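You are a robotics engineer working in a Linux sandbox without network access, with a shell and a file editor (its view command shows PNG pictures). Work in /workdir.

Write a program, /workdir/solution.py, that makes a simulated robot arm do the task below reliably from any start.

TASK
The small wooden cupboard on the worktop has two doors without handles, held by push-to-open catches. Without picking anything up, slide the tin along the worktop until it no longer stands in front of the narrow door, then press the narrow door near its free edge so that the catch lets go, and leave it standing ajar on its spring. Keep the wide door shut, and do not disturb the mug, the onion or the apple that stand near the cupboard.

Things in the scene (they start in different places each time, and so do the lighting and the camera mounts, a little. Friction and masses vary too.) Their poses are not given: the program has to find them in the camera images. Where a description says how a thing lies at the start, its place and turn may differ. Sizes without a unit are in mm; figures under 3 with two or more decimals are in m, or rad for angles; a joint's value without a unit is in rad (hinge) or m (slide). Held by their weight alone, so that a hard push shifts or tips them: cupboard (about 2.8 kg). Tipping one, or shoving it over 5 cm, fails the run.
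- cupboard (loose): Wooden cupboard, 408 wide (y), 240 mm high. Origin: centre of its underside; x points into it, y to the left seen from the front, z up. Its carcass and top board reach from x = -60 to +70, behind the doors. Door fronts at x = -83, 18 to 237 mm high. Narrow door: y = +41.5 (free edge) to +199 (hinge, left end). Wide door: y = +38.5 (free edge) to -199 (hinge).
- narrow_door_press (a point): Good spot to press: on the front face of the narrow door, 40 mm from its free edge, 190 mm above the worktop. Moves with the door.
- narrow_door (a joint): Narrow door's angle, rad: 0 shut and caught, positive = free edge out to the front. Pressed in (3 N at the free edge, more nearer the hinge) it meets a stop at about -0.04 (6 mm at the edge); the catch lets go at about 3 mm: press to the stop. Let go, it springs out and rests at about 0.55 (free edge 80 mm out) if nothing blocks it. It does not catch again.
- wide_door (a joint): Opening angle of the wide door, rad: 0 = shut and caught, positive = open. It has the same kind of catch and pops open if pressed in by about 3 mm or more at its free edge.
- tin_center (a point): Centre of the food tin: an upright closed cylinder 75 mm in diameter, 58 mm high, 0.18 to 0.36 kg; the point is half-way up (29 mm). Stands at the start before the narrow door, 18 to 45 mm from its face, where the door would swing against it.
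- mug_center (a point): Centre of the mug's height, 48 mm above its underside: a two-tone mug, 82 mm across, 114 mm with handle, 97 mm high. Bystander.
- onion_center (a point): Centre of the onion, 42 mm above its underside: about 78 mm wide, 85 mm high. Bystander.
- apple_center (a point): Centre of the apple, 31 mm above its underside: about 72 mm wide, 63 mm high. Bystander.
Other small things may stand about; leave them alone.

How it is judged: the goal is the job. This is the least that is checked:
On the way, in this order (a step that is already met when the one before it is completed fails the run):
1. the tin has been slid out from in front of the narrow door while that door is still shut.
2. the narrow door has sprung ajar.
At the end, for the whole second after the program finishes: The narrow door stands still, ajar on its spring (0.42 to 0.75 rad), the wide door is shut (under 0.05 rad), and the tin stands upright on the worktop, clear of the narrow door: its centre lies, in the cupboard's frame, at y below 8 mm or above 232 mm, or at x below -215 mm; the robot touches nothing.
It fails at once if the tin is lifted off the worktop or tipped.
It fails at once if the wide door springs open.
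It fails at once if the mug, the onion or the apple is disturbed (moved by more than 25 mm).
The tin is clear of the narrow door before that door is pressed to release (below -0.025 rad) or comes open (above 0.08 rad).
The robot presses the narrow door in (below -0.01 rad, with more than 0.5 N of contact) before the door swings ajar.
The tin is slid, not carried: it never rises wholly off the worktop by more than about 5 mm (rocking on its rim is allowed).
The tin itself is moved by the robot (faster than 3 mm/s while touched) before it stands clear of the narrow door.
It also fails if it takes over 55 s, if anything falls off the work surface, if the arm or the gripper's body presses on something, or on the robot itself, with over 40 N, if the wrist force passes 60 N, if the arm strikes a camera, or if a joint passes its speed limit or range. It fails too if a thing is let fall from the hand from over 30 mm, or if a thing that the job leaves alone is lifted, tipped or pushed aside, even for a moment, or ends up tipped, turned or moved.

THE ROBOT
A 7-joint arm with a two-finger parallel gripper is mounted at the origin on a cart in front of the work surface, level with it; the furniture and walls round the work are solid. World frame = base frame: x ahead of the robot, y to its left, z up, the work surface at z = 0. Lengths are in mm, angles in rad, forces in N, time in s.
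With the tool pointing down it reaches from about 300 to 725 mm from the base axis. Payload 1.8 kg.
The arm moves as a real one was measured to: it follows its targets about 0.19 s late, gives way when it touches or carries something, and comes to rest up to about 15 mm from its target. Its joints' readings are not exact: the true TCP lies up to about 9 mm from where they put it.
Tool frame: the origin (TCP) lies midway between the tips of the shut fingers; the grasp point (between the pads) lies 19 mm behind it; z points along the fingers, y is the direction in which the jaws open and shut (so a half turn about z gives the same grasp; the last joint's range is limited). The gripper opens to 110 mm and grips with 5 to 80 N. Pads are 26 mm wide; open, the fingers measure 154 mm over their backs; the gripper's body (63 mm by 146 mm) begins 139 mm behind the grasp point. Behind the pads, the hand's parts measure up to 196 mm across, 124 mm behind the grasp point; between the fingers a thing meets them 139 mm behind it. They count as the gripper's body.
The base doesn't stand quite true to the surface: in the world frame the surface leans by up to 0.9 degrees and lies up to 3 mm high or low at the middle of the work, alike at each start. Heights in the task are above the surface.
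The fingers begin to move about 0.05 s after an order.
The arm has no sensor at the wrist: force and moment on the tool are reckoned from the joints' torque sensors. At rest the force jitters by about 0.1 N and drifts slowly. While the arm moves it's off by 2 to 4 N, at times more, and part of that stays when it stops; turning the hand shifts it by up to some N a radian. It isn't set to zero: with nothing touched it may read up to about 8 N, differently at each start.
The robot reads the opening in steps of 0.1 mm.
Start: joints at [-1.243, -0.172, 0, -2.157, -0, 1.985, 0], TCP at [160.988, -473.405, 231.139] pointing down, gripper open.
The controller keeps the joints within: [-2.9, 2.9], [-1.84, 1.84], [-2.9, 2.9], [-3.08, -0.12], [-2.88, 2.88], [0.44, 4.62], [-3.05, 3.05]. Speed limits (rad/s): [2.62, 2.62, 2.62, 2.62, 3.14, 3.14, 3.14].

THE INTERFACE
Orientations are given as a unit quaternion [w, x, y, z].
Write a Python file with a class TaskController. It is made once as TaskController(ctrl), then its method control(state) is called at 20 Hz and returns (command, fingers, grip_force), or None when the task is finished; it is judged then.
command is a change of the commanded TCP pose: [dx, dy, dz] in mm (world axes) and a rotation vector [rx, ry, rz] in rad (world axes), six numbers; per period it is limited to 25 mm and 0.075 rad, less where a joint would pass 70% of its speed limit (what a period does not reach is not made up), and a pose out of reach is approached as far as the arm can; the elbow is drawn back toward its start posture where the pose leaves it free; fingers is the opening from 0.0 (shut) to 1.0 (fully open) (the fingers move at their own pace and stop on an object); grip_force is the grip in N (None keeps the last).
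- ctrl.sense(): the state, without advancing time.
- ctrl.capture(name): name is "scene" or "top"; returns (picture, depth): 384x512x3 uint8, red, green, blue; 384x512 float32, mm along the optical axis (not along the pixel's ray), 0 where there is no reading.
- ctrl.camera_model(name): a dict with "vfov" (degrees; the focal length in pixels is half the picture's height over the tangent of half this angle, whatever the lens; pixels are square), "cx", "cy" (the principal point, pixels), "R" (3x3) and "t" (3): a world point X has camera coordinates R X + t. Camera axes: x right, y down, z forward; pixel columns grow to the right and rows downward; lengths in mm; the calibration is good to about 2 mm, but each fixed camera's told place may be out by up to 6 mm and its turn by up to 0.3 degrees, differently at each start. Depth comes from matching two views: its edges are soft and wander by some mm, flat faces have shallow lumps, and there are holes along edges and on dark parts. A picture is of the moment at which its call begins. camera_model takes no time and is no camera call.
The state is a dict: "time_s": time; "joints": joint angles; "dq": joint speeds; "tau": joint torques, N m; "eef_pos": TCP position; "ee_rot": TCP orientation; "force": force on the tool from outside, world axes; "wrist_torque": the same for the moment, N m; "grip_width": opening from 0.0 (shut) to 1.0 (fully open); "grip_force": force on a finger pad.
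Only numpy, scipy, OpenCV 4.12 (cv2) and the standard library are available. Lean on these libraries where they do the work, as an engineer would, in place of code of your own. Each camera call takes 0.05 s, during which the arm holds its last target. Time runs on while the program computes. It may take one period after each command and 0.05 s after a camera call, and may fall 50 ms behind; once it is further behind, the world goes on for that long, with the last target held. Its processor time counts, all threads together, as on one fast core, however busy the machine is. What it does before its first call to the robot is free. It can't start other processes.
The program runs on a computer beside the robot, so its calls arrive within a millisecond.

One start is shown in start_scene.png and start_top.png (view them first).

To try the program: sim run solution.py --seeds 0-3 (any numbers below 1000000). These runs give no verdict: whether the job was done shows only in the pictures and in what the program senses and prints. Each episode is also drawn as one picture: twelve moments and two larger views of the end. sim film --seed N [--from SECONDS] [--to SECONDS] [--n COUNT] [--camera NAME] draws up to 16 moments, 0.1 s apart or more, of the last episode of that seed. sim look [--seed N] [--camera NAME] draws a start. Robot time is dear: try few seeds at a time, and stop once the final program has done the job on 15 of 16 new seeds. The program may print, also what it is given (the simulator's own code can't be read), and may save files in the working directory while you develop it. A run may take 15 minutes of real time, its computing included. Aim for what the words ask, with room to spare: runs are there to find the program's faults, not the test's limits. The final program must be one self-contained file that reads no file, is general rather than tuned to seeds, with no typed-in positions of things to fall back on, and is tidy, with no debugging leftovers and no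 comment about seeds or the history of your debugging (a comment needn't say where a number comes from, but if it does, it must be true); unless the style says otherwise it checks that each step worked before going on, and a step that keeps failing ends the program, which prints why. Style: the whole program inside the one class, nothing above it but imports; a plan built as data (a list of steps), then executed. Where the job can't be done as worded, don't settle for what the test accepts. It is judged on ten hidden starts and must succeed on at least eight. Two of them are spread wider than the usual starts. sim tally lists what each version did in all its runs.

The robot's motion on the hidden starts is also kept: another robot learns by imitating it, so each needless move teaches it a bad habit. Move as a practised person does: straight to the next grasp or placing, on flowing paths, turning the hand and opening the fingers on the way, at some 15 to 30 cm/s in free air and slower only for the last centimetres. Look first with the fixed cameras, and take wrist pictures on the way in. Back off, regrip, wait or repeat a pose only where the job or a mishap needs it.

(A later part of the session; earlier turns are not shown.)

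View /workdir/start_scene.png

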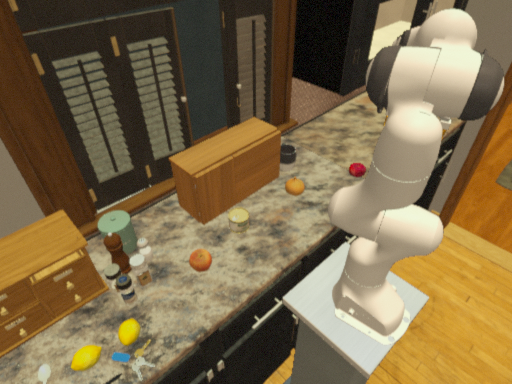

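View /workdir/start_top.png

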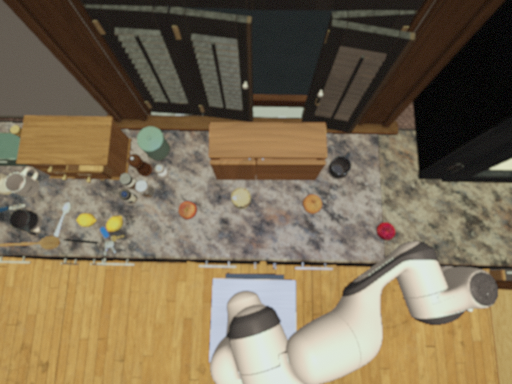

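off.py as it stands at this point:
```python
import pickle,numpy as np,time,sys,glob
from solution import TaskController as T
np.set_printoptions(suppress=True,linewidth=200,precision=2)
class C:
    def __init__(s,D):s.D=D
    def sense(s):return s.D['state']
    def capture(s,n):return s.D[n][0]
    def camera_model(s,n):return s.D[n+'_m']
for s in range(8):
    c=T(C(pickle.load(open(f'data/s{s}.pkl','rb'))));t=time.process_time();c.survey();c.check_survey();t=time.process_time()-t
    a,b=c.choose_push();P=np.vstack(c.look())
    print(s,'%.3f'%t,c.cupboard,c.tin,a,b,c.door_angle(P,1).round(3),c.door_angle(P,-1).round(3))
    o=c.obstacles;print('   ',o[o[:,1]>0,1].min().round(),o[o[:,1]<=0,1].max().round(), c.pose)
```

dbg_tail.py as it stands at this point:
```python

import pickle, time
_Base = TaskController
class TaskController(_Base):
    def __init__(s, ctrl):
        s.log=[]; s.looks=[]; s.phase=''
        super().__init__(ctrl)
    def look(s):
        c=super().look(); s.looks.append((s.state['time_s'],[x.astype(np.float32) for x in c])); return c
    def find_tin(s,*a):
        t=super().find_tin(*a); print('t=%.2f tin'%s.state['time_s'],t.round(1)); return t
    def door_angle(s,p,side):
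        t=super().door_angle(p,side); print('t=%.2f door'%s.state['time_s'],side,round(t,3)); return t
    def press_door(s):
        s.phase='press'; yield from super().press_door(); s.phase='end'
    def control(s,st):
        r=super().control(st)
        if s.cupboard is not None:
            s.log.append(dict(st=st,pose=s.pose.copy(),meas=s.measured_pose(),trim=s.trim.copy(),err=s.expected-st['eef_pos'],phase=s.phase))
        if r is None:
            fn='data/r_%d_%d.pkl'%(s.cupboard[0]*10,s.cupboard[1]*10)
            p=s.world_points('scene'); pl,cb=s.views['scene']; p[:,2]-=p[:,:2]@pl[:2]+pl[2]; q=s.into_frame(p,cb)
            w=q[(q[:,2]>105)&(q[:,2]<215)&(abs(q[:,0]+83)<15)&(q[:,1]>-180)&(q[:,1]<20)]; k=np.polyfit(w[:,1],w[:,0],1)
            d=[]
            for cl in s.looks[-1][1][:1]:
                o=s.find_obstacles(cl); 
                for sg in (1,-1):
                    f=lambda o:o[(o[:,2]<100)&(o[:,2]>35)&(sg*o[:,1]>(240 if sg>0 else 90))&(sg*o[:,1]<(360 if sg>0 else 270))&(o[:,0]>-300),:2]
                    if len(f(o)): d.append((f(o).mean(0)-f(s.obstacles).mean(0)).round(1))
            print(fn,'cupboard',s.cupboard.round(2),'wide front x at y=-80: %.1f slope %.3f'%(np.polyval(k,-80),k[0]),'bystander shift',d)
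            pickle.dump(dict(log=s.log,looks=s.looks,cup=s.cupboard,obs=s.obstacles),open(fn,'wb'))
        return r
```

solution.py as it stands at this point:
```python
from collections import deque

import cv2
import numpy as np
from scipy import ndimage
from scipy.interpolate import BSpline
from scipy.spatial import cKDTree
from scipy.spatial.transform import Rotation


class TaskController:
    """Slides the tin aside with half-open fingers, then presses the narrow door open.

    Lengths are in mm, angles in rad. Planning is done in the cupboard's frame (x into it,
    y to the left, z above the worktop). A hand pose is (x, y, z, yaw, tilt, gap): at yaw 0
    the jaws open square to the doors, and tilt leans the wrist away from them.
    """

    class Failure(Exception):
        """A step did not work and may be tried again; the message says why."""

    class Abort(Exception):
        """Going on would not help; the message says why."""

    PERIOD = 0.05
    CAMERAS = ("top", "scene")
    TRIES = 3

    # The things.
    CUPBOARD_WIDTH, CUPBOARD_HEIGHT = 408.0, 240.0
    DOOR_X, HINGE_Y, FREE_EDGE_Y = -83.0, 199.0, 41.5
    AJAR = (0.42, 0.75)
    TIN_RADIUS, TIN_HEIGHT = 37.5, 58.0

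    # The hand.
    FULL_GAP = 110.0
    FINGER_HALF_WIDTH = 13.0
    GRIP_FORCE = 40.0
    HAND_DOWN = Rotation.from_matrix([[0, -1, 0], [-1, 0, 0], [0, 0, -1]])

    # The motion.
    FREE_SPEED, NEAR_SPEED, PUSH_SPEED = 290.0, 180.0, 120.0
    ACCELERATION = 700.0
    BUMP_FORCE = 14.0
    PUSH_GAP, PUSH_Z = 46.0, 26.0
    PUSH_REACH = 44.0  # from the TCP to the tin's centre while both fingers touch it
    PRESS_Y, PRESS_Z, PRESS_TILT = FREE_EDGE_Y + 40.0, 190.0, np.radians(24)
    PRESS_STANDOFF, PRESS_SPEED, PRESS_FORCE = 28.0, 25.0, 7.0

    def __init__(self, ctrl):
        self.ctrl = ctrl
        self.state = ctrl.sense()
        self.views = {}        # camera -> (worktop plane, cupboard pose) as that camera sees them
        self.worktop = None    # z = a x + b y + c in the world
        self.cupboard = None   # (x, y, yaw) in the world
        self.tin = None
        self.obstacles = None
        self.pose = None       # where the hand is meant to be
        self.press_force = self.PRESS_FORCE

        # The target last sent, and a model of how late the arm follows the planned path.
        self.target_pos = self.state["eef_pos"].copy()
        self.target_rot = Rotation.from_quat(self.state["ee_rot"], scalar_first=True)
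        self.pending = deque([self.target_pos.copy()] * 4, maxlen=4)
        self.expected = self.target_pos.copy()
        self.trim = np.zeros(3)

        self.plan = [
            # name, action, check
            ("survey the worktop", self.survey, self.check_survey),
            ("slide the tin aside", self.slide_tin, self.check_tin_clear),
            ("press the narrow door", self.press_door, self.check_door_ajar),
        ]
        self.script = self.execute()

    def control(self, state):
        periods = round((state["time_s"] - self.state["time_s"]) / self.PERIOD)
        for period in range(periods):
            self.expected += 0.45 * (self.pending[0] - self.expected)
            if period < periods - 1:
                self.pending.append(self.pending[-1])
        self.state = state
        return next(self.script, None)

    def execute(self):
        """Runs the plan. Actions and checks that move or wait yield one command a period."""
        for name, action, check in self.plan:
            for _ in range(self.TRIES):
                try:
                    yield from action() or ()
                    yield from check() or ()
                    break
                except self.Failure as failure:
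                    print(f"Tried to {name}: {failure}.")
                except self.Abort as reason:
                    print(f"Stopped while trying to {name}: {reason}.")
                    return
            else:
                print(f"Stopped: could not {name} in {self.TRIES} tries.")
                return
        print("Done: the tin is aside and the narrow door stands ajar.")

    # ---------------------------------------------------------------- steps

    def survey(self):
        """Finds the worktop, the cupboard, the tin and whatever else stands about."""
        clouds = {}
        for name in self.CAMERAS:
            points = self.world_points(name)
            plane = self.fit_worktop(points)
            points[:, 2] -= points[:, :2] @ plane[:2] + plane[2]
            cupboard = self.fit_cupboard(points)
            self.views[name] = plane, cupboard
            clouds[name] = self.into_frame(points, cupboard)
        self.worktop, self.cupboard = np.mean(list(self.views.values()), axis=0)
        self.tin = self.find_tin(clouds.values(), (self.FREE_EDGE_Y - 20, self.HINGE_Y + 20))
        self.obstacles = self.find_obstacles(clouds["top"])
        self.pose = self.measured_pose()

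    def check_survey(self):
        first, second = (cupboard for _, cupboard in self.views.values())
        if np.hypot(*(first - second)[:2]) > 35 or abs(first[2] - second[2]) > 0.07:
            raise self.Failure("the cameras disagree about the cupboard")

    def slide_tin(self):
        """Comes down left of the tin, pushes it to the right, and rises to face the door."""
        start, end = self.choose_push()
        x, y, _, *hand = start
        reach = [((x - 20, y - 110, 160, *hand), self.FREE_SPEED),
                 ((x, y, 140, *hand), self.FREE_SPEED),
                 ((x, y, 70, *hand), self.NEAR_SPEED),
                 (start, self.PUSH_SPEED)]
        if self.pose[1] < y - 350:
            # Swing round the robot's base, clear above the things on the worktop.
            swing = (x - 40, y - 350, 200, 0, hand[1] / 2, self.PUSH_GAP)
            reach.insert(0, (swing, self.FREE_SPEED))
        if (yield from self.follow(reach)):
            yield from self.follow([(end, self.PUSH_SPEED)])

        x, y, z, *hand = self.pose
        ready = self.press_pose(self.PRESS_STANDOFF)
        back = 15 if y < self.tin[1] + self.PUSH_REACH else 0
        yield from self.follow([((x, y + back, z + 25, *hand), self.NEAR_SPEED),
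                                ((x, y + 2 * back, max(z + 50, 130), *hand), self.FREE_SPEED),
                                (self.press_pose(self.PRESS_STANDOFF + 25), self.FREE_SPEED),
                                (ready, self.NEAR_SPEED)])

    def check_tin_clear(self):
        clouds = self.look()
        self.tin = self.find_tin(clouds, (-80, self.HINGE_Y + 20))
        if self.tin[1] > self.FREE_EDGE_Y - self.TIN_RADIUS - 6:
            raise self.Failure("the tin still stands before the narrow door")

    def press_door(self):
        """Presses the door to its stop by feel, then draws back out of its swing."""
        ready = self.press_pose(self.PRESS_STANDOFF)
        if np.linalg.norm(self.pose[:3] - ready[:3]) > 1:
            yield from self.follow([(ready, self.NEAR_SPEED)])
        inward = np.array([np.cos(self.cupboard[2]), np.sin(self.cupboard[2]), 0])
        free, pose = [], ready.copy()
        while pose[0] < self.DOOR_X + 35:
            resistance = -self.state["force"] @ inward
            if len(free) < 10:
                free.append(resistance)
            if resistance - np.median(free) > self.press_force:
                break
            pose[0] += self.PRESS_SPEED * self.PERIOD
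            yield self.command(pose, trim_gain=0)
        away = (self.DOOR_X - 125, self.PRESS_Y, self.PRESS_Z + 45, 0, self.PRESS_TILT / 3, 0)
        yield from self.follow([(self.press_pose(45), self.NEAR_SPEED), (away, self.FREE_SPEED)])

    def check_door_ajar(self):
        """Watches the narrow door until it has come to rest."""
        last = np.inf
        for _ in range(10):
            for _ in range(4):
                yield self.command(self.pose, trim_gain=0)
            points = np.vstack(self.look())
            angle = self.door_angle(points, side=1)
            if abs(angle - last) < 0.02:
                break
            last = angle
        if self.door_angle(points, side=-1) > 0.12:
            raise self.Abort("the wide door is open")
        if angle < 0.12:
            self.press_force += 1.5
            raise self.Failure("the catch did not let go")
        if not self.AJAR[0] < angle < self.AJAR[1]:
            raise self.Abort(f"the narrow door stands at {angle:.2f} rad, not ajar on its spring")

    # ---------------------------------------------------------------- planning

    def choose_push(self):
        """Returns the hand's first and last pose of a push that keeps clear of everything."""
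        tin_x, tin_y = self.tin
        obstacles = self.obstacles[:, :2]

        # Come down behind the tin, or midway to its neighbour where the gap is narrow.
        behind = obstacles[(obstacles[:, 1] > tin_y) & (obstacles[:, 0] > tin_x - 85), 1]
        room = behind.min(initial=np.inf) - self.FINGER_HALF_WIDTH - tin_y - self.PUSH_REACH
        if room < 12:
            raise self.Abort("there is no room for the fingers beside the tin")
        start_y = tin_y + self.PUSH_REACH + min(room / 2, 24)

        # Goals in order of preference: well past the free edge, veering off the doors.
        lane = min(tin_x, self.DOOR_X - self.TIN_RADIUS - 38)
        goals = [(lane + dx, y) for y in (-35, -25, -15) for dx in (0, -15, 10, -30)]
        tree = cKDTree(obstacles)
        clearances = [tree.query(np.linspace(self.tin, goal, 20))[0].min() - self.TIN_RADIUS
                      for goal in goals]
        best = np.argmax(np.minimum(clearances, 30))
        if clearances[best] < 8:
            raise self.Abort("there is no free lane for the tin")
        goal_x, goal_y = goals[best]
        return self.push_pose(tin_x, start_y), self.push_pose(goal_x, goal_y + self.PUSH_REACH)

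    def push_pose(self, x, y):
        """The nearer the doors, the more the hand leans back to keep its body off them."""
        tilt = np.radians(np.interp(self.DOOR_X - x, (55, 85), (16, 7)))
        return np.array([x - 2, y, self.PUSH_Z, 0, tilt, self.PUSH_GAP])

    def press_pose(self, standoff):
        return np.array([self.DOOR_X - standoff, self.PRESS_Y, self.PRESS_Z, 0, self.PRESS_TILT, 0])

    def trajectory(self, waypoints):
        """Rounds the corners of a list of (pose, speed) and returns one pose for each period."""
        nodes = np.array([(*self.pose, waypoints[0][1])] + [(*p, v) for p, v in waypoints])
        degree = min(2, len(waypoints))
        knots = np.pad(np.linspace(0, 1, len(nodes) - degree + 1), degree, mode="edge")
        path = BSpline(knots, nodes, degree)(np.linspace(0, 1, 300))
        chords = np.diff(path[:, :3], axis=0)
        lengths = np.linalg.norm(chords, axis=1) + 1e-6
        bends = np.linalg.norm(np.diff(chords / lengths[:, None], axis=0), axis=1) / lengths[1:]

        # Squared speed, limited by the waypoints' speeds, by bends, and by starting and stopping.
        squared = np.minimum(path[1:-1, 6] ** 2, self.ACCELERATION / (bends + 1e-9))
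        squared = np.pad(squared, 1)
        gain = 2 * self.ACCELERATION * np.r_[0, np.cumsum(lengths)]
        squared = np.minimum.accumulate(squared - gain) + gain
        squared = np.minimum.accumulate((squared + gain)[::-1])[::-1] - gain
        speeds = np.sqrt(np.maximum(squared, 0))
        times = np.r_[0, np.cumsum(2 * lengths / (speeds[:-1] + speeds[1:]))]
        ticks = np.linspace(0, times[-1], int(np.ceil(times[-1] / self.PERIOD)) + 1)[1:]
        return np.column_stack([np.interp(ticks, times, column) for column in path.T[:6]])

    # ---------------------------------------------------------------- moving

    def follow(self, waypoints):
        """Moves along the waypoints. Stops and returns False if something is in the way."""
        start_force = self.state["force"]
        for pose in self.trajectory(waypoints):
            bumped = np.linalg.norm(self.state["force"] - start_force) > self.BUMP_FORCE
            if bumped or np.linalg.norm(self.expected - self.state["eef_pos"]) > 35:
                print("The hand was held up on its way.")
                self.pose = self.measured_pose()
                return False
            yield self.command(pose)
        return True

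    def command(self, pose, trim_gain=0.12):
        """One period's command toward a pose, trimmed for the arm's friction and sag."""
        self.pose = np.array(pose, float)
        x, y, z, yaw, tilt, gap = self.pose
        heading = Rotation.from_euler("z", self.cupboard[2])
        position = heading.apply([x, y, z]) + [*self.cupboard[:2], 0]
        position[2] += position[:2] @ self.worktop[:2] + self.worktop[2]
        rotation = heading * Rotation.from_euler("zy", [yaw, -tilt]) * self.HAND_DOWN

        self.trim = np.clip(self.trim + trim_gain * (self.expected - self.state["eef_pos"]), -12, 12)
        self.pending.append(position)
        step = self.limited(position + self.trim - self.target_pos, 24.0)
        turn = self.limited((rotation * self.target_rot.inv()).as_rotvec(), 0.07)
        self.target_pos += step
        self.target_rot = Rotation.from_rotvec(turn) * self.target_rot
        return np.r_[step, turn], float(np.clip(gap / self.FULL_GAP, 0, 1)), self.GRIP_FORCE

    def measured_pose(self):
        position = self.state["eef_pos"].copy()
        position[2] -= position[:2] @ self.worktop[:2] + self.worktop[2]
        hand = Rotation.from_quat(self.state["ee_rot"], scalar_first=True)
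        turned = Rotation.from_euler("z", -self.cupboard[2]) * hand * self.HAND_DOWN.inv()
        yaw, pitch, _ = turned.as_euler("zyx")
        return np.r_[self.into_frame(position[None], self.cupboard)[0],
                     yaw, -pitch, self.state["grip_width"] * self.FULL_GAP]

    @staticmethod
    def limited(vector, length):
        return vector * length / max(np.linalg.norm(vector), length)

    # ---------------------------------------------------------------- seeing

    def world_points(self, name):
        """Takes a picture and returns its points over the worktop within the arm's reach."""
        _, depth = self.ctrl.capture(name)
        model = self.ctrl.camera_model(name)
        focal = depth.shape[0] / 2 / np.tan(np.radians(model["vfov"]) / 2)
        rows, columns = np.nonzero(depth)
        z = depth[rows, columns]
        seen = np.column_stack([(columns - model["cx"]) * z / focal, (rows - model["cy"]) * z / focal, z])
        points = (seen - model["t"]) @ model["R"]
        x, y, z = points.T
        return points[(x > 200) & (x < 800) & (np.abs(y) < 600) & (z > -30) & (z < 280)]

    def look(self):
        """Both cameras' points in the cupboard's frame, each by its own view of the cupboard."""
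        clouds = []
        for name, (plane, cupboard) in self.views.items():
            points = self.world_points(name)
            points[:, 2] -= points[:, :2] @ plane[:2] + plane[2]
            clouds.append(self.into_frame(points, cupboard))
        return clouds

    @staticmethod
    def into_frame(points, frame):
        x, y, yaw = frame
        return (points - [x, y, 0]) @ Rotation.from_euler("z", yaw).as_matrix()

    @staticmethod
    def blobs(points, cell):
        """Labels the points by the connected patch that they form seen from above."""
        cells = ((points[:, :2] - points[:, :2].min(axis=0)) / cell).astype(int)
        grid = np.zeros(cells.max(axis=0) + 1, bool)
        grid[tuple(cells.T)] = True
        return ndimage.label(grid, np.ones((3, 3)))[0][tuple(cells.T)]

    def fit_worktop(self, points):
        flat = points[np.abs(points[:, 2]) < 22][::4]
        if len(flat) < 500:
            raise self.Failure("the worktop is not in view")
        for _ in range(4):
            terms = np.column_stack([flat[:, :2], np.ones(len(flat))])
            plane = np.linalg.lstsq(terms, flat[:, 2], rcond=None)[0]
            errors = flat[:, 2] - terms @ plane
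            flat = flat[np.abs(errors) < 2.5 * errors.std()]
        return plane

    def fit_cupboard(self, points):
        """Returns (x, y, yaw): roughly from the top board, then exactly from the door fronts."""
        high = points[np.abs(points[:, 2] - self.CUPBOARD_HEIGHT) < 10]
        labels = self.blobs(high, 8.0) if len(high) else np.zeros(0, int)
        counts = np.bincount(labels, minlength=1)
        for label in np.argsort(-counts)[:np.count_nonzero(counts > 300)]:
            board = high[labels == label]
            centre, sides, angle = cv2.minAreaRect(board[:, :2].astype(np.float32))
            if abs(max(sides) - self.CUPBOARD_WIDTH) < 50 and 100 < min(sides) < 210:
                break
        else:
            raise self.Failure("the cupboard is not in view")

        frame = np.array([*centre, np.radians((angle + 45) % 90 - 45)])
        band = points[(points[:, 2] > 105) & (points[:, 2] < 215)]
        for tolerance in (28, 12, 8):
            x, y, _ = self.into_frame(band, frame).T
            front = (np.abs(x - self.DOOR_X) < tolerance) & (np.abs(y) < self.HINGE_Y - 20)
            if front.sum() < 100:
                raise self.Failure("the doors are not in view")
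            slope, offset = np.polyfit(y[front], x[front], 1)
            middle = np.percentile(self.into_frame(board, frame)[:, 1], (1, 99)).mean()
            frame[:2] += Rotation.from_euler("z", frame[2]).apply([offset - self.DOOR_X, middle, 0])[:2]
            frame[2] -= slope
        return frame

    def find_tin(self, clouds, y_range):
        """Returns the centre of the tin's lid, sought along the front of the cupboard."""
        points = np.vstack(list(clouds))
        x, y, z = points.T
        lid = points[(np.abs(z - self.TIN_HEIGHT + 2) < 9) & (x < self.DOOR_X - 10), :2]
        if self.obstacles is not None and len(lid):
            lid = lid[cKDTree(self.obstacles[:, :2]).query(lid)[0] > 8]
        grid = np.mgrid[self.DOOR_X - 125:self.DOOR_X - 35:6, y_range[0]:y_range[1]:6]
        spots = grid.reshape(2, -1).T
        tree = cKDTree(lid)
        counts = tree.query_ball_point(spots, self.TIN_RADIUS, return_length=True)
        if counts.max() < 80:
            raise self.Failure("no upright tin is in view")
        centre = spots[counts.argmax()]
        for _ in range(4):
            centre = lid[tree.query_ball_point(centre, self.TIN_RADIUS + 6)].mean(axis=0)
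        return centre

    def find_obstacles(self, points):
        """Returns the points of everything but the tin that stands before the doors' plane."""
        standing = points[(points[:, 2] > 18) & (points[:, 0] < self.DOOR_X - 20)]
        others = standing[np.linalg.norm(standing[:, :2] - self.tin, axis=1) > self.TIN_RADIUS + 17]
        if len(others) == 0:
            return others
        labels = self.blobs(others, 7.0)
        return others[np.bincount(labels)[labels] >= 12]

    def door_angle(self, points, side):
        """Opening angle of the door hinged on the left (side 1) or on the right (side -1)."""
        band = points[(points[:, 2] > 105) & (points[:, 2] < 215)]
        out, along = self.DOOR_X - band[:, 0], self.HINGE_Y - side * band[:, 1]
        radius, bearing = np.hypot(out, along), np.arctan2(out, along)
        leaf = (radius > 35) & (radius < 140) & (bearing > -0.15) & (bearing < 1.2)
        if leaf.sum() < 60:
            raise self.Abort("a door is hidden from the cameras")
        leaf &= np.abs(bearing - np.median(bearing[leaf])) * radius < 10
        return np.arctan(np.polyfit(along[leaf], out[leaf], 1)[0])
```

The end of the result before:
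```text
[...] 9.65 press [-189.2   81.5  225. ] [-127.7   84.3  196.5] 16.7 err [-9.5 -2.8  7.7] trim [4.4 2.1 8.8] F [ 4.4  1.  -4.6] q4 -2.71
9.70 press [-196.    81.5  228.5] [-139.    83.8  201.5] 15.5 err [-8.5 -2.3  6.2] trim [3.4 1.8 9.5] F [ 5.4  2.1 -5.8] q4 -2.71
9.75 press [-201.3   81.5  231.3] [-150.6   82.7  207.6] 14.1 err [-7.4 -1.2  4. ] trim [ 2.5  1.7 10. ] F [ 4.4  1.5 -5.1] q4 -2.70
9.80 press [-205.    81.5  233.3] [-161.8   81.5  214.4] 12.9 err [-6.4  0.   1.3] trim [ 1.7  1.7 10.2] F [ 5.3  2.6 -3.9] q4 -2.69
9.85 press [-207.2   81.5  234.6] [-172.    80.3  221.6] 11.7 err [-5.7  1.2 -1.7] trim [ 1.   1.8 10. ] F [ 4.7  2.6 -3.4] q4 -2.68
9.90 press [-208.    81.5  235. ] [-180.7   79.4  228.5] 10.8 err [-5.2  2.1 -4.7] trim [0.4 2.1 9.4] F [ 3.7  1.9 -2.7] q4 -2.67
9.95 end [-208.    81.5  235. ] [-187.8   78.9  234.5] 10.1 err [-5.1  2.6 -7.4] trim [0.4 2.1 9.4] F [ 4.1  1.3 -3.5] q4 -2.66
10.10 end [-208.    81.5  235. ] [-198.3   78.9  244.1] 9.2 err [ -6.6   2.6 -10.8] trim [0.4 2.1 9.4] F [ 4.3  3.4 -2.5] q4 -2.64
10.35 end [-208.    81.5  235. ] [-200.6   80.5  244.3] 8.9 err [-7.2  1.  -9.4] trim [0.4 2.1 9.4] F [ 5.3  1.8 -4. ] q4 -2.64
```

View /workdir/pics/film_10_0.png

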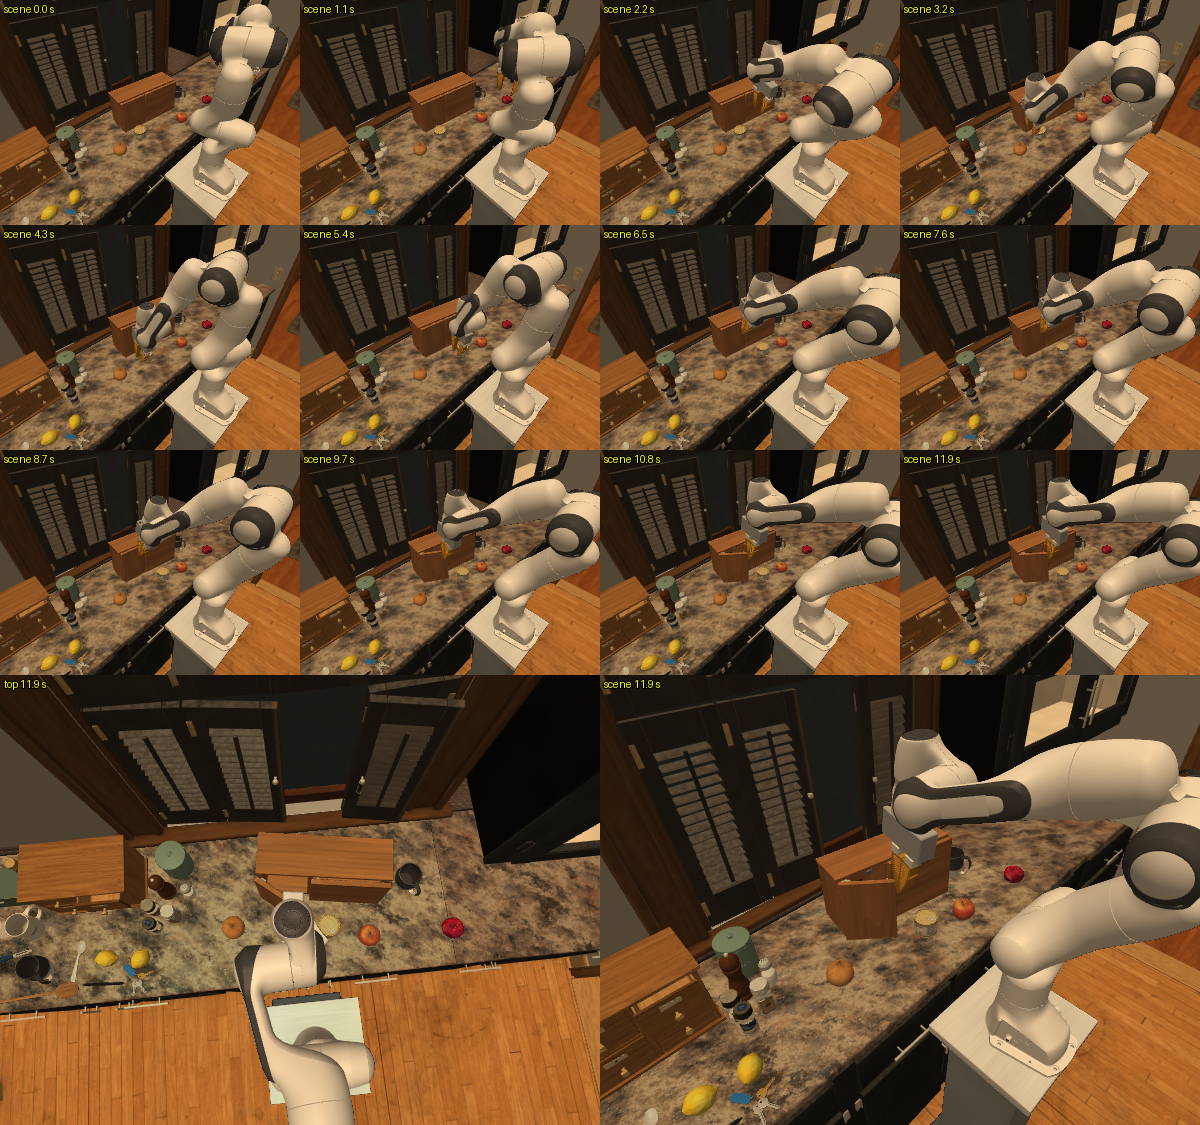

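```bash
cd /workdir; sim film --seed 0 --from 8.8 --to 11.8 --n 16 --camera top
```

```text
picture: /workdir/pics/part_0_0.png
```

View /workdir/pics/part_0_0.png

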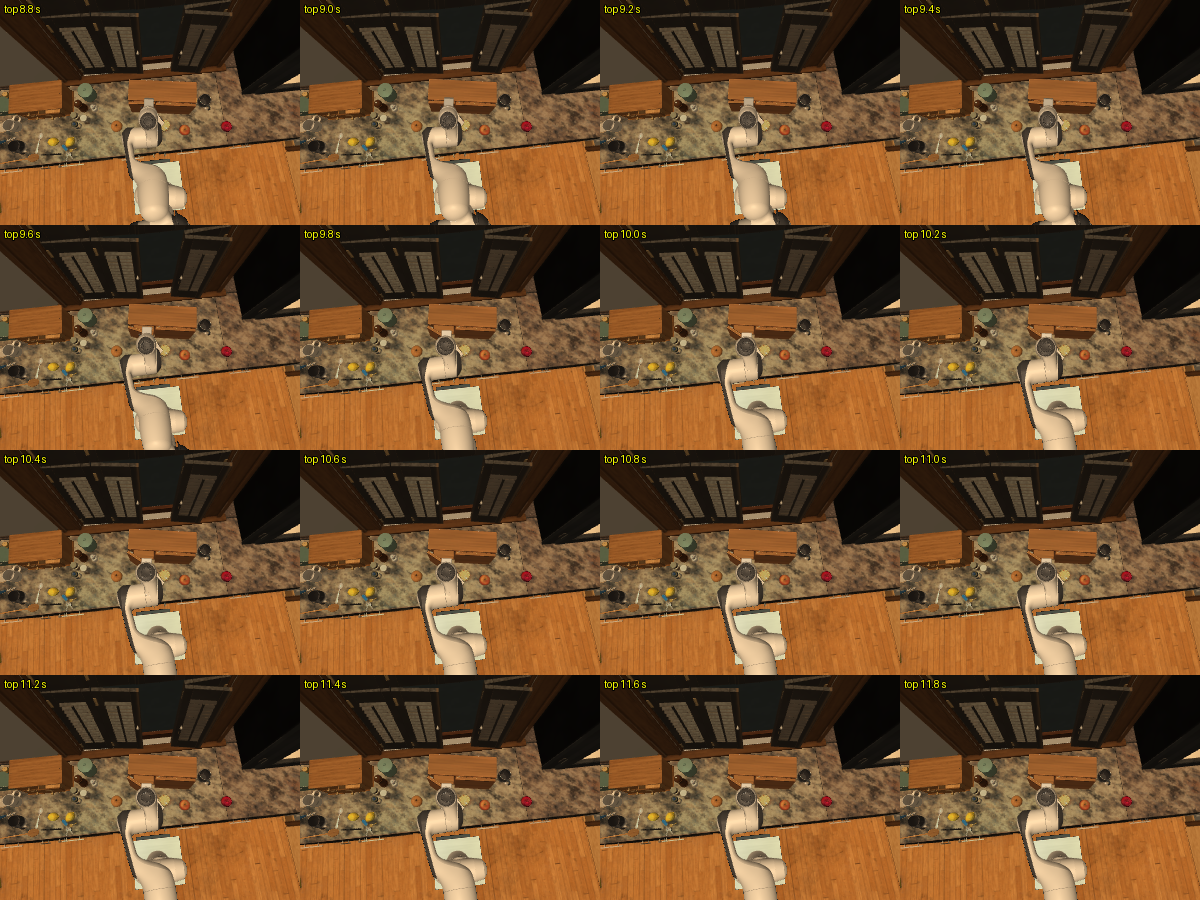

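```bash
cd /workdir; python3 - <<'E'
s=open('solution.py').read()
a=s.index('    def press_door');b=s.index('    def check_door_ajar')
s=s[:a]+'''    def press_door(self):
        """Presses the door to its stop by feel, then draws back out of its swing."""
        pose = self.press_pose(self.PRESS_STANDOFF)
        if np.linalg.norm(self.pose[:3] - pose[:3]) > 1:
            yield from self.follow([(pose, self.NEAR_SPEED)])

        # The force reading drifts, so it is judged against the latest readings in free air.
        inward = np.array([np.cos(self.cupboard[2]), np.sin(self.cupboard[2]), 0])
        free = deque([-self.state["force"] @ inward], maxlen=14)
        untouched_x = self.measured_pose()[0]
        while pose[0] < self.DOOR_X + 45:
            x = self.measured_pose()[0]
            reading = -self.state["force"] @ inward
            force = reading - np.median(free)
            near = x > self.DOOR_X - 16
            if force < self.TOUCH_FORCE or not near:
                free.append(reading)
                untouched_x = x
            if force > self.STOP_FORCE + self.firmness or x > untouched_x + self.STOP_TRAVEL + self.firmness:
                break
            pose[0] += self.PRESS_SPEED * self.PERIOD
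            yield self.command(pose, trimming=not near)

        # The target has run ahead of the hand: the way back starts where the hand is.
        self.pose[0] = self.measured_pose()[0] - self.trim @ inward
        away = (self.DOOR_X - 125, self.PRESS_Y, self.PRESS_Z + 45, 0, self.PRESS_TILT / 3, 0)
        yield from self.follow([(self.press_pose(45), self.NEAR_SPEED), (away, self.FREE_SPEED)],
                               trimming=False)

'''+s[b:]
s=s.replace('''    PRESS_STANDOFF, PRESS_SPEED, PRESS_FORCE = 28.0, 25.0, 7.0
''','''    PRESS_STANDOFF, PRESS_SPEED = 26.0, 28.0
    TOUCH_FORCE = 2.0
    STOP_FORCE, STOP_TRAVEL = 7.0, 5.0  # either one, after the touch, means the door is at its stop
''')
s=s.replace("        self.press_force = self.PRESS_FORCE\n","        self.firmness = 0.0    # added to the press's force and travel after a press that failed\n")
s=s.replace("self.press_force += 1.5","self.firmness += 2.0")
s=s.replace("self.command(self.pose, trim_gain=0)","self.command(self.pose, trimming=False)")
s=s.replace("def follow(self, waypoints):","def follow(self, waypoints, trimming=True):").replace("yield self.command(pose)\n","yield self.command(pose, trimming)\n")
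s=s.replace("def command(self, pose, trim_gain=0.12):","def command(self, pose, trimming):")
s=s.replace('''        self.trim = np.clip(self.trim + trim_gain * (self.expected - self.state["eef_pos"]), -12, 12)
''','''        # At speed the error says little about the slow moves that follow, so the trim fades.
        if np.linalg.norm(self.pending[1] - self.pending[0]) > 1.1 * self.NEAR_SPEED * self.PERIOD:
            self.trim *= 0.85
        elif trimming:
            self.trim = np.clip(self.trim + 0.12 * (self.expected - self.state["eef_pos"]), -14, 14)
''')
open('solution.py','w').write(s)
d=open('dbg_tail.py').read()
d=d.replace("    def control(s,st):","""    def execute(s):
        yield from super().execute()
        if WATCH:
            for i in range(6):
                for _ in range(4): yield s.command(s.pose,False)
                s.door_angle(np.vstack(s.look()),1)
    def control(s,st):""").replace("_Base =","WATCH=True\n_Base =")
open('dbg_tail.py','w').write(d)
E
cat > summ.py <<'E'
import pickle,sys,numpy as np,glob,os
np.set_printoptions(suppress=True,linewidth=220,precision=1)
from scipy.spatial import cKDTree
from scipy.spatial.transform import Rotation as Ro
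HD=Ro.from_matrix([[0,-1,0],[-1,0,0],[0,0,-1]])
def hand(p):
    g=p[5]/2;pts=[]
    for s in np.linspace(0,143,12):
        for sy in(1,-1):
            for sx in(13,-13):
                pts+=[(sx,sy*g,-s),(sx,sy*(g+min(43,7+.33*s)),-s)]
    pts+=[(sx,sy,-s) for sx in(31.5,-31.5) for sy in(73,0,-73) for s in(158,195,230)]
    return (Ro.from_euler('zy',[p[3],-p[4]])*HD).apply(pts)+p[:3]
for fn in sorted(glob.glob('data/r_*'),key=os.path.getmtime)[-int(sys.argv[1]):]:
    D=pickle.load(open(fn,'rb'));L=D['log'];yaw=D['cup'][2];R=Ro.from_euler('z',yaw).as_matrix();tr=cKDTree(D['obs'])
    H=[hand(l['meas']) for l in L if l['phase']=='' and not(l['meas'][2]>170 and l['st']['time_s']>4)]
    door=min((-83-h[(h[:,2]<245)&(abs(h[:,1])<210),0]).min(initial=999) for h in H)
    P=[l for l in L if l['phase']=='press'];F=np.array([-(l['st']['force']@R)[0] for l in P]);X=np.array([l['meas'] for l in P])
    k=X[:,0].argmax();
    print(fn,'door clr %.0f obst clr %.0f low z %.0f q4 %.2f'%(door,min(tr.query(h)[0].min() for h in H),min(h[:,2].min() for h in H),min(l['st']['joints'][3] for l in L)),'maxerr %.0f'%max(np.linalg.norm(l['err']) for l in L),'deepest',X[k,:3])
    if len(sys.argv)>2: print('  x',X[max(k-22,0):k+3,0]);print('  F',F[max(k-22,0):k+3]-np.median(F[:14]))
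E
cat solution.py dbg_tail.py > dbg.py; sim run dbg.py --seeds 5-7; python3 summ.py 3 v
```

```text
seed 5: ran (12.5 s)
  peaks (forces smoothed over 0.04 s; joint_speed as a share of its limit): {'wrist_N': 7.38, 'joint_speed': 0.46}
  printed:
    t=0.00 tin [-166.    91.9]
    t=6.45 tin [-176.1  -32.9]
    t=8.95 door 1 0.552
    t=9.25 door 1 0.554
    t=9.25 door -1 0.033
    Done: the tin is aside and the narrow door stands ajar.
    t=9.55 door 1 0.537
    t=9.85 door 1 0.553
    t=10.15 door 1 0.554
    t=10.45 door 1 0.544
    t=10.75 door 1 0.531
    t=11.05 door 1 0.555
    data/r_5508_1018.pkl cupboard [ 5.5087e+02  1.0189e+02 -6.0000e-02] wide front x at y=-80: -86.0 slope -0.054 bystander shift [array([ 2.5, -0.5]), array([-0. , -6.8])]
seed 6: ran (12.6 s)
  peaks (forces smoothed over 0.04 s; joint_speed as a share of its limit): {'wrist_N': 6.31, 'joint_speed': 0.57}
  printed:
    t=0.00 tin [-143.7  112. ]
    t=6.55 tin [-165.7  -31. ]
    t=9.05 door 1 0.543
    t=9.35 door 1 0.534
    t=9.35 door -1 -0.063
    Done: the tin is aside and the narrow door stands ajar.
    t=9.65 door 1 0.547
    t=9.95 door 1 0.531
    t=10.25 door 1 0.546
    t=10.55 door 1 0.55
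    t=10.85 door 1 0.518
    t=11.15 door 1 0.515
    data/r_6072_17.pkl cupboard [ 6.072e+02  1.730e+00 -3.000e-02] wide front x at y=-80: -91.0 slope -0.055 bystander shift [array([ 2.7, -2.7]), array([0.3, 0.9])]
seed 7: ran (12.9 s)
  peaks (forces smoothed over 0.04 s; joint_speed as a share of its limit): {'wrist_N': 6.97, 'joint_speed': 0.44}
  printed:
    t=0.00 tin [-161.9  123.2]
    t=6.70 tin [-173.7  -31.8]
    t=9.35 door 1 0.539
    t=9.65 door 1 0.541
    t=9.65 door -1 0.039
    Done: the tin is aside and the narrow door stands ajar.
    t=9.95 door 1 0.537
    t=10.25 door 1 0.535
    t=10.55 door 1 0.534
    t=10.85 door 1 0.517
    t=11.15 door 1 0.544
    t=11.45 door 1 0.538
    data/r_5727_423.pkl cupboard [ 5.727e+02  4.239e+01 -9.000e-02] wide front x at y=-80: -86.6 slope -0.051 bystander shift [array([1.1, 2.8]), array([ 4.9, -8.6])]
seed 5 drawn, picture: /workdir/pics/film_13_5.png
seed 6 drawn, picture: /workdir/pics/film_13_6.png
seed 7 drawn, picture: /workdir/pics/film_13_7.png
3 run
data/r_5508_1018.pkl door clr 24 obst clr 89 low z 16 q4 -2.82 maxerr 16 deepest [-80.8  79.1 189.4]
  x [-113.9 -112.5 -110.9 -109.2 -107.4 -105.4 -103.3 -101.2  -99.1  -96.9  -94.8  -92.8  -90.8  -88.9  -87.1  -85.6  -84.5  -83.7  -83.   -82.4  -81.6  -81.1  -80.8  -81.3  -82.5]
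  F [-0.8 -0.3  0.9 -0.2  0.8  1.   0.2  0.6  1.   1.   1.3  1.1  0.4  1.5  0.   3.6  4.4  5.   5.5  5.9  9.2  7.3  5.4  5.5  3.5]
data/r_6072_17.pkl door clr 18 obst clr 79 low z 13 q4 -2.76 maxerr 14 deepest [-81.9  79.1 188.5]
  x [-115.3 -114.3 -113.2 -112.1 -110.7 -109.1 -107.1 -104.9 -102.5 -100.   -97.4  -94.8  -92.4  -90.2  -88.2  -86.5  -85.4  -84.7  -84.2  -83.8  -83.2  -82.5  -81.9  -82.3  -83.1]
  F [-0.7 -0.9 -0.   1.3  0.9  0.8  0.7  0.   0.2  0.4 -0.4 -0.3  0.1 -1.1 -0.8  2.8  2.7  3.1  4.2  4.4  4.7  4.8  2.9  3.9  3.8]
data/r_5727_423.pkl door clr 23 obst clr 67 low z 15 q4 -2.81 maxerr 16 deepest [-77.2  78.8 189.1]
  x [-110.4 -108.8 -107.  -105.  -102.9 -100.7  -98.4  -96.2  -94.   -92.   -90.   -88.3  -86.6  -84.9  -83.4  -82.1  -81.3  -80.5  -79.8  -79.1  -78.3  -77.7  -77.2  -77.7  -78.6]
  F [ 0.7  0.4 -0.1 -0.4  1.  -0.1  0.5  0.4  0.  -1.2  0.3  0.5 -0.2 -0.4  0.4  3.9  4.2  4.2  4.7  5.3  5.8  5.8  3.6  3.1  3.3]
```

```bash
cd /workdir; python3 - <<'E'
s=open('solution.py').read()
def rep(a,b):
    global s
    assert s.count(a)==1,a
    s=s.replace(a,b)
rep('''    PUSH_GAP, PUSH_Z = 46.0, 26.0
    PUSH_REACH = 44.0  # from the TCP to the tin's centre while both fingers touch it
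''','''    PUSH_GAP, PUSH_Z = 46.0, 28.0
    TIN_IN_HAND = np.array([-7.0, -41.0])  # the tin's centre from the TCP while both fingers push it
''')
rep("7.0, 5.0  #","7.0, 7.0  #")
a=s.index("        reach = [((x - 20");b=s.index("    def check_tin_clear")
s=s[:a]+'''        reach = [((x - 20, y - 110, 150, *hand), self.FREE_SPEED),
                 ((x, y, 130, *hand), self.FREE_SPEED),
                 ((x, y, 70, *hand), self.NEAR_SPEED),
                 (start, self.PUSH_SPEED)]
        if self.pose[1] < y - 400:
            # Swing round the robot's base, clear above the things on the worktop.
            swing = (x - 40, y - 350, 190, 0, hand[1] / 2, self.PUSH_GAP)
            reach.insert(0, (swing, self.FREE_SPEED))
        arrived = yield from self.follow(reach, guarded=True)
        if arrived:
            yield from self.follow([(end, self.PUSH_SPEED)], guarded=True)

        x, y, z, *hand = self.pose
        back = 15 if arrived else 0
        yield from self.follow([((x, y + back, z + 25, *hand), self.NEAR_SPEED),
                                ((x, y + 2 * back, max(z + 50, 130), *hand), self.FREE_SPEED),
                                (self.press_pose(self.PRESS_STANDOFF + 25), self.FREE_SPEED),
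                                (self.press_pose(self.PRESS_STANDOFF), self.NEAR_SPEED)])

'''+s[b:]
rep('''(away, self.FREE_SPEED)],
                               trimming=False)''','''(away, self.FREE_SPEED)])''')
a=s.index("        tin_x, tin_y = self.tin");b=s.index("    def press_pose")
s=s[:a]+'''        tin_x, tin_y = self.tin
        obstacles = self.obstacles[:, :2]

        # Come down behind the tin, or midway to its neighbour where the gap is narrow.
        touch_y = tin_y - self.TIN_IN_HAND[1]
        behind = obstacles[(obstacles[:, 1] > tin_y) & (obstacles[:, 0] > tin_x - 85), 1]
        room = behind.min(initial=np.inf) - self.FINGER_HALF_WIDTH - touch_y
        if room < 12:
            raise self.Abort("there is no room for the fingers beside the tin")
        start = np.array([tin_x - 2, touch_y + min(room / 2, 27)])

        # Goals for the tin in order of preference: well past the free edge, veering off the doors.
        lane = min(start[0] + self.TIN_IN_HAND[0], self.DOOR_X - self.TIN_RADIUS - 45)
        goals = [(lane + dx, y) for y in (-32, -22, -14) for dx in (0, -15, 10, -30)]
        tree = cKDTree(obstacles)
        clearances = [tree.query(np.linspace(self.tin, goal, 20))[0].min() - self.TIN_RADIUS
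                      for goal in goals]
        best = np.argmax(np.minimum(clearances, 30))
        if clearances[best] < 8:
            raise self.Abort("there is no free lane for the tin")
        return self.push_pose(*start), self.push_pose(*(goals[best] - self.TIN_IN_HAND))

    def push_pose(self, x, y):
        """The nearer the doors, the more the hand leans back to keep its body off them."""
        tilt = np.radians(np.interp(self.DOOR_X - x, (58, 88), (19, 9)))
        return np.array([x, y, self.PUSH_Z, 0, tilt, self.PUSH_GAP])

'''+s[b:]
a=s.index("    def follow");b=s.index("    def command")
s=s[:a]+'''    def follow(self, waypoints, guarded=False):
        """Moves along the waypoints. If guarded, stops and returns False when held up."""
        start_force = self.state["force"]
        for pose in self.trajectory(waypoints):
            bumped = np.linalg.norm(self.state["force"] - start_force) > self.BUMP_FORCE
            astray = np.linalg.norm(self.expected - self.state["eef_pos"]) > 35
            if guarded and (bumped or astray):
                print("The hand was held up on its way.")
                self.pose = self.measured_pose()
                return False
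            yield self.command(pose, trimming=True)
        return True

'''+s[b:]
rep('''        high = points[np.abs(points[:, 2] - self.CUPBOARD_HEIGHT) < 10]
''','''        high = points[np.abs(points[:, 2] - self.CUPBOARD_HEIGHT) < 10]
        walls = cKDTree(points[points[:, 2] > self.CUPBOARD_HEIGHT + 20, :2])
        high = high[np.isinf(walls.query(high[:, :2], distance_upper_bound=15)[0])]
''')
open('solution.py','w').write(s)
d=open('dbg_tail.py').read()
d=d.replace("WATCH=True","WATCH=False")
d=d.replace("print('t=%.2f tin'%s.state['time_s'],t.round(1))","print('t=%.2f tin'%s.state['time_s'],t.round(1),[int(((np.linalg.norm(c[:,:2]-t,axis=1)<40)&(abs(c[:,2]-56)<9)).sum()) for c in a[0]])")
a=d.index("            p=s.world_points");b=d.index("            pickle.dump")
d=d[:a]+"            print(fn,'cupboard',s.cupboard.round(2).tolist())\n"+d[b:]
d=d.replace("obs=s.obstacles)","obs=s.obstacles,im0=s.im0,im1=[s.im0 and s.ctrl.capture(n)[0] for n in s.CAMERAS])")
d=d.replace("        super().__init__(ctrl)","""        s.im0=[]
        class W:
            sense=staticmethod(ctrl.sense);camera_model=staticmethod(ctrl.camera_model)
            @staticmethod
            def capture(n):
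                r=ctrl.capture(n)
                if len(s.im0)<2: s.im0.append(r[0])
                return r
        super().__init__(W)""")
open('dbg_tail.py','w').write(d)
E
OMP_NUM_THREADS=1 python3 off.py | grep -v '^   '
cat solution.py dbg_tail.py > f1.py; cat >> f1.py <<'E'
_B2=TaskController
class TaskController(_B2):
    n=0;m=0
    def choose_push(s):
        a,b=super().choose_push(); s.n+=1
        if s.n==1: b[1]+=70
        return a,b
    def press_door(s):
        s.m+=1; s.STOP_TRAVEL=-1 if s.m==1 else 7.0
        yield from super().press_door()
E
cat solution.py dbg_tail.py > f2.py; cat >> f2.py <<'E'
_B2=TaskController
class TaskController(_B2):
    TRIES=1
    def survey(s):
        super().survey(); s.cupboard=s.cupboard-[85,0,0]; s.tin=np.array([-140.,70]); s.pose=s.measured_pose()
E
sim run f1.py --seeds 2; sim run f2.py --seeds 5; python3 summ.py 2 v
```

```text
0 0.045 [563.27 -80.15  -0.14] [-146.42  126.51] [-148.42  194.51   28.      0.      0.29   46.  ] [-158.5     9.     28.      0.      0.23   46.  ] -0.024 -0.025
1 0.043 [585.59  71.92   0.14] [-158.27  100.44] [-160.27  168.44   28.      0.      0.22   46.  ] [-160.27    9.     28.      0.      0.22   46.  ] -0.025 -0.041
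2 0.039 [588.89 -17.91  -0.13] [-151.72  112.25] [-153.72  180.25   28.      0.      0.26   46.  ] [-158.5     9.     28.      0.      0.23   46.  ] -0.006 0.026
3 0.035 [581.86 -12.44   0.03] [-164.1    95.78] [-166.1   163.78   28.      0.      0.19   46.  ] [-166.1     9.     28.      0.      0.19   46.  ] 0.017 -0.023
4 0.037 [615.27 -37.83  -0.12] [-150.84   95.22] [-152.84  163.22   28.      0.      0.26   46.  ] [-158.5     9.     28.      0.      0.23   46.  ] -0.004 0.035
5 0.037 [550.35 101.26  -0.06] [-165.5    91.83] [-167.5   159.83   28.      0.      0.18   46.  ] [-167.5     9.     28.      0.      0.18   46.  ] 0.011 0.006
6 0.036 [607.18   0.42  -0.04] [-142.18  110.46] [-144.18  178.46   28.      0.      0.31   46.  ] [-158.5     9.     28.      0.      0.23   46.  ] -0.006 -0.024
7 0.038 [572.4   42.57  -0.09] [-161.65  123.  ] [-163.65  191.     28.      0.      0.2    46.  ] [-163.65    9.     28.      0.      0.2    46.  ] -0.015 0.002
seed 2: ran (17.9 s)
  peaks (forces smoothed over 0.04 s; joint_speed as a share of its limit): {'wrist_N': 7.37, 'joint_speed': 0.65}
  printed:
    t=0.00 tin [-150.6  113.3] [190, 263]
    t=5.85 tin [-164.9   37.1] [53, 245]
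    Tried to slide the tin aside: the tin still stands before the narrow door.
    t=9.95 tin [-178.3  -25.7] [233, 209]
    t=11.00 door 1 0.026
    t=11.30 door 1 -0.005
    t=11.60 door 1 0.03
    t=11.90 door 1 0.005
    t=12.20 door 1 -0.004
    t=12.20 door -1 0.05
    Tried to press the narrow door: the catch did not let go.
    t=16.10 door 1 0.554
    t=16.40 door 1 0.572
    t=16.40 door -1 0.025
    Done: the tin is aside and the narrow door stands ajar.
    data/r_5887_-177.pkl cupboard [588.74, -17.72, -0.13]
seed 2 drawn, picture: /workdir/pics/film_14_2.png
1 run
seed 5: ran (7.65 s)
  peaks (forces smoothed over 0.04 s; joint_speed as a share of its limit): {'wrist_N': 1.61, 'joint_speed': 0.3}
  printed:
    t=0.00 tin [-166.    91.9] [184, 292]
    t=6.15 tin [-164.7   90.1] [95, 305]
    Tried to slide the tin aside: the tin still stands before the narrow door.
    Stopped: could not slide the tin aside in 1 tries.
    data/r_4658_1018.pkl cupboard [465.87, 101.89, -0.06]
seed 5 drawn, picture: /workdir/pics/film_15_5.png
1 run
data/r_5887_-177.pkl door clr 28 obst clr 63 low z 18 q4 -2.81 maxerr 17 deepest [-73.4  84.  190.2]
  x [-96.8 -94.8 -93.  -91.3 -89.7 -88.2 -86.7 -85.3 -84.  -83.3 -82.9 -82.4 -81.9 -81.4 -80.8 -80.  -79.3 -78.6 -77.7 -76.7 -75.6 -74.4 -73.4 -73.6 -74.3]
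  F [1.  1.8 1.3 1.1 0.5 0.6 0.5 1.3 5.9 5.2 5.6 6.5 6.6 6.5 6.1 9.2 7.9 8.8 8.4 8.  7.8 8.6 5.9 6.6 6.6]
Traceback (most recent call last):
  File "/workdir/summ.py", line 19, in <module>
    k=X[:,0].argmax();
      ~^^^^^
IndexError: too many indices for array: array is 1-dimensional, but 2 were indexed
```

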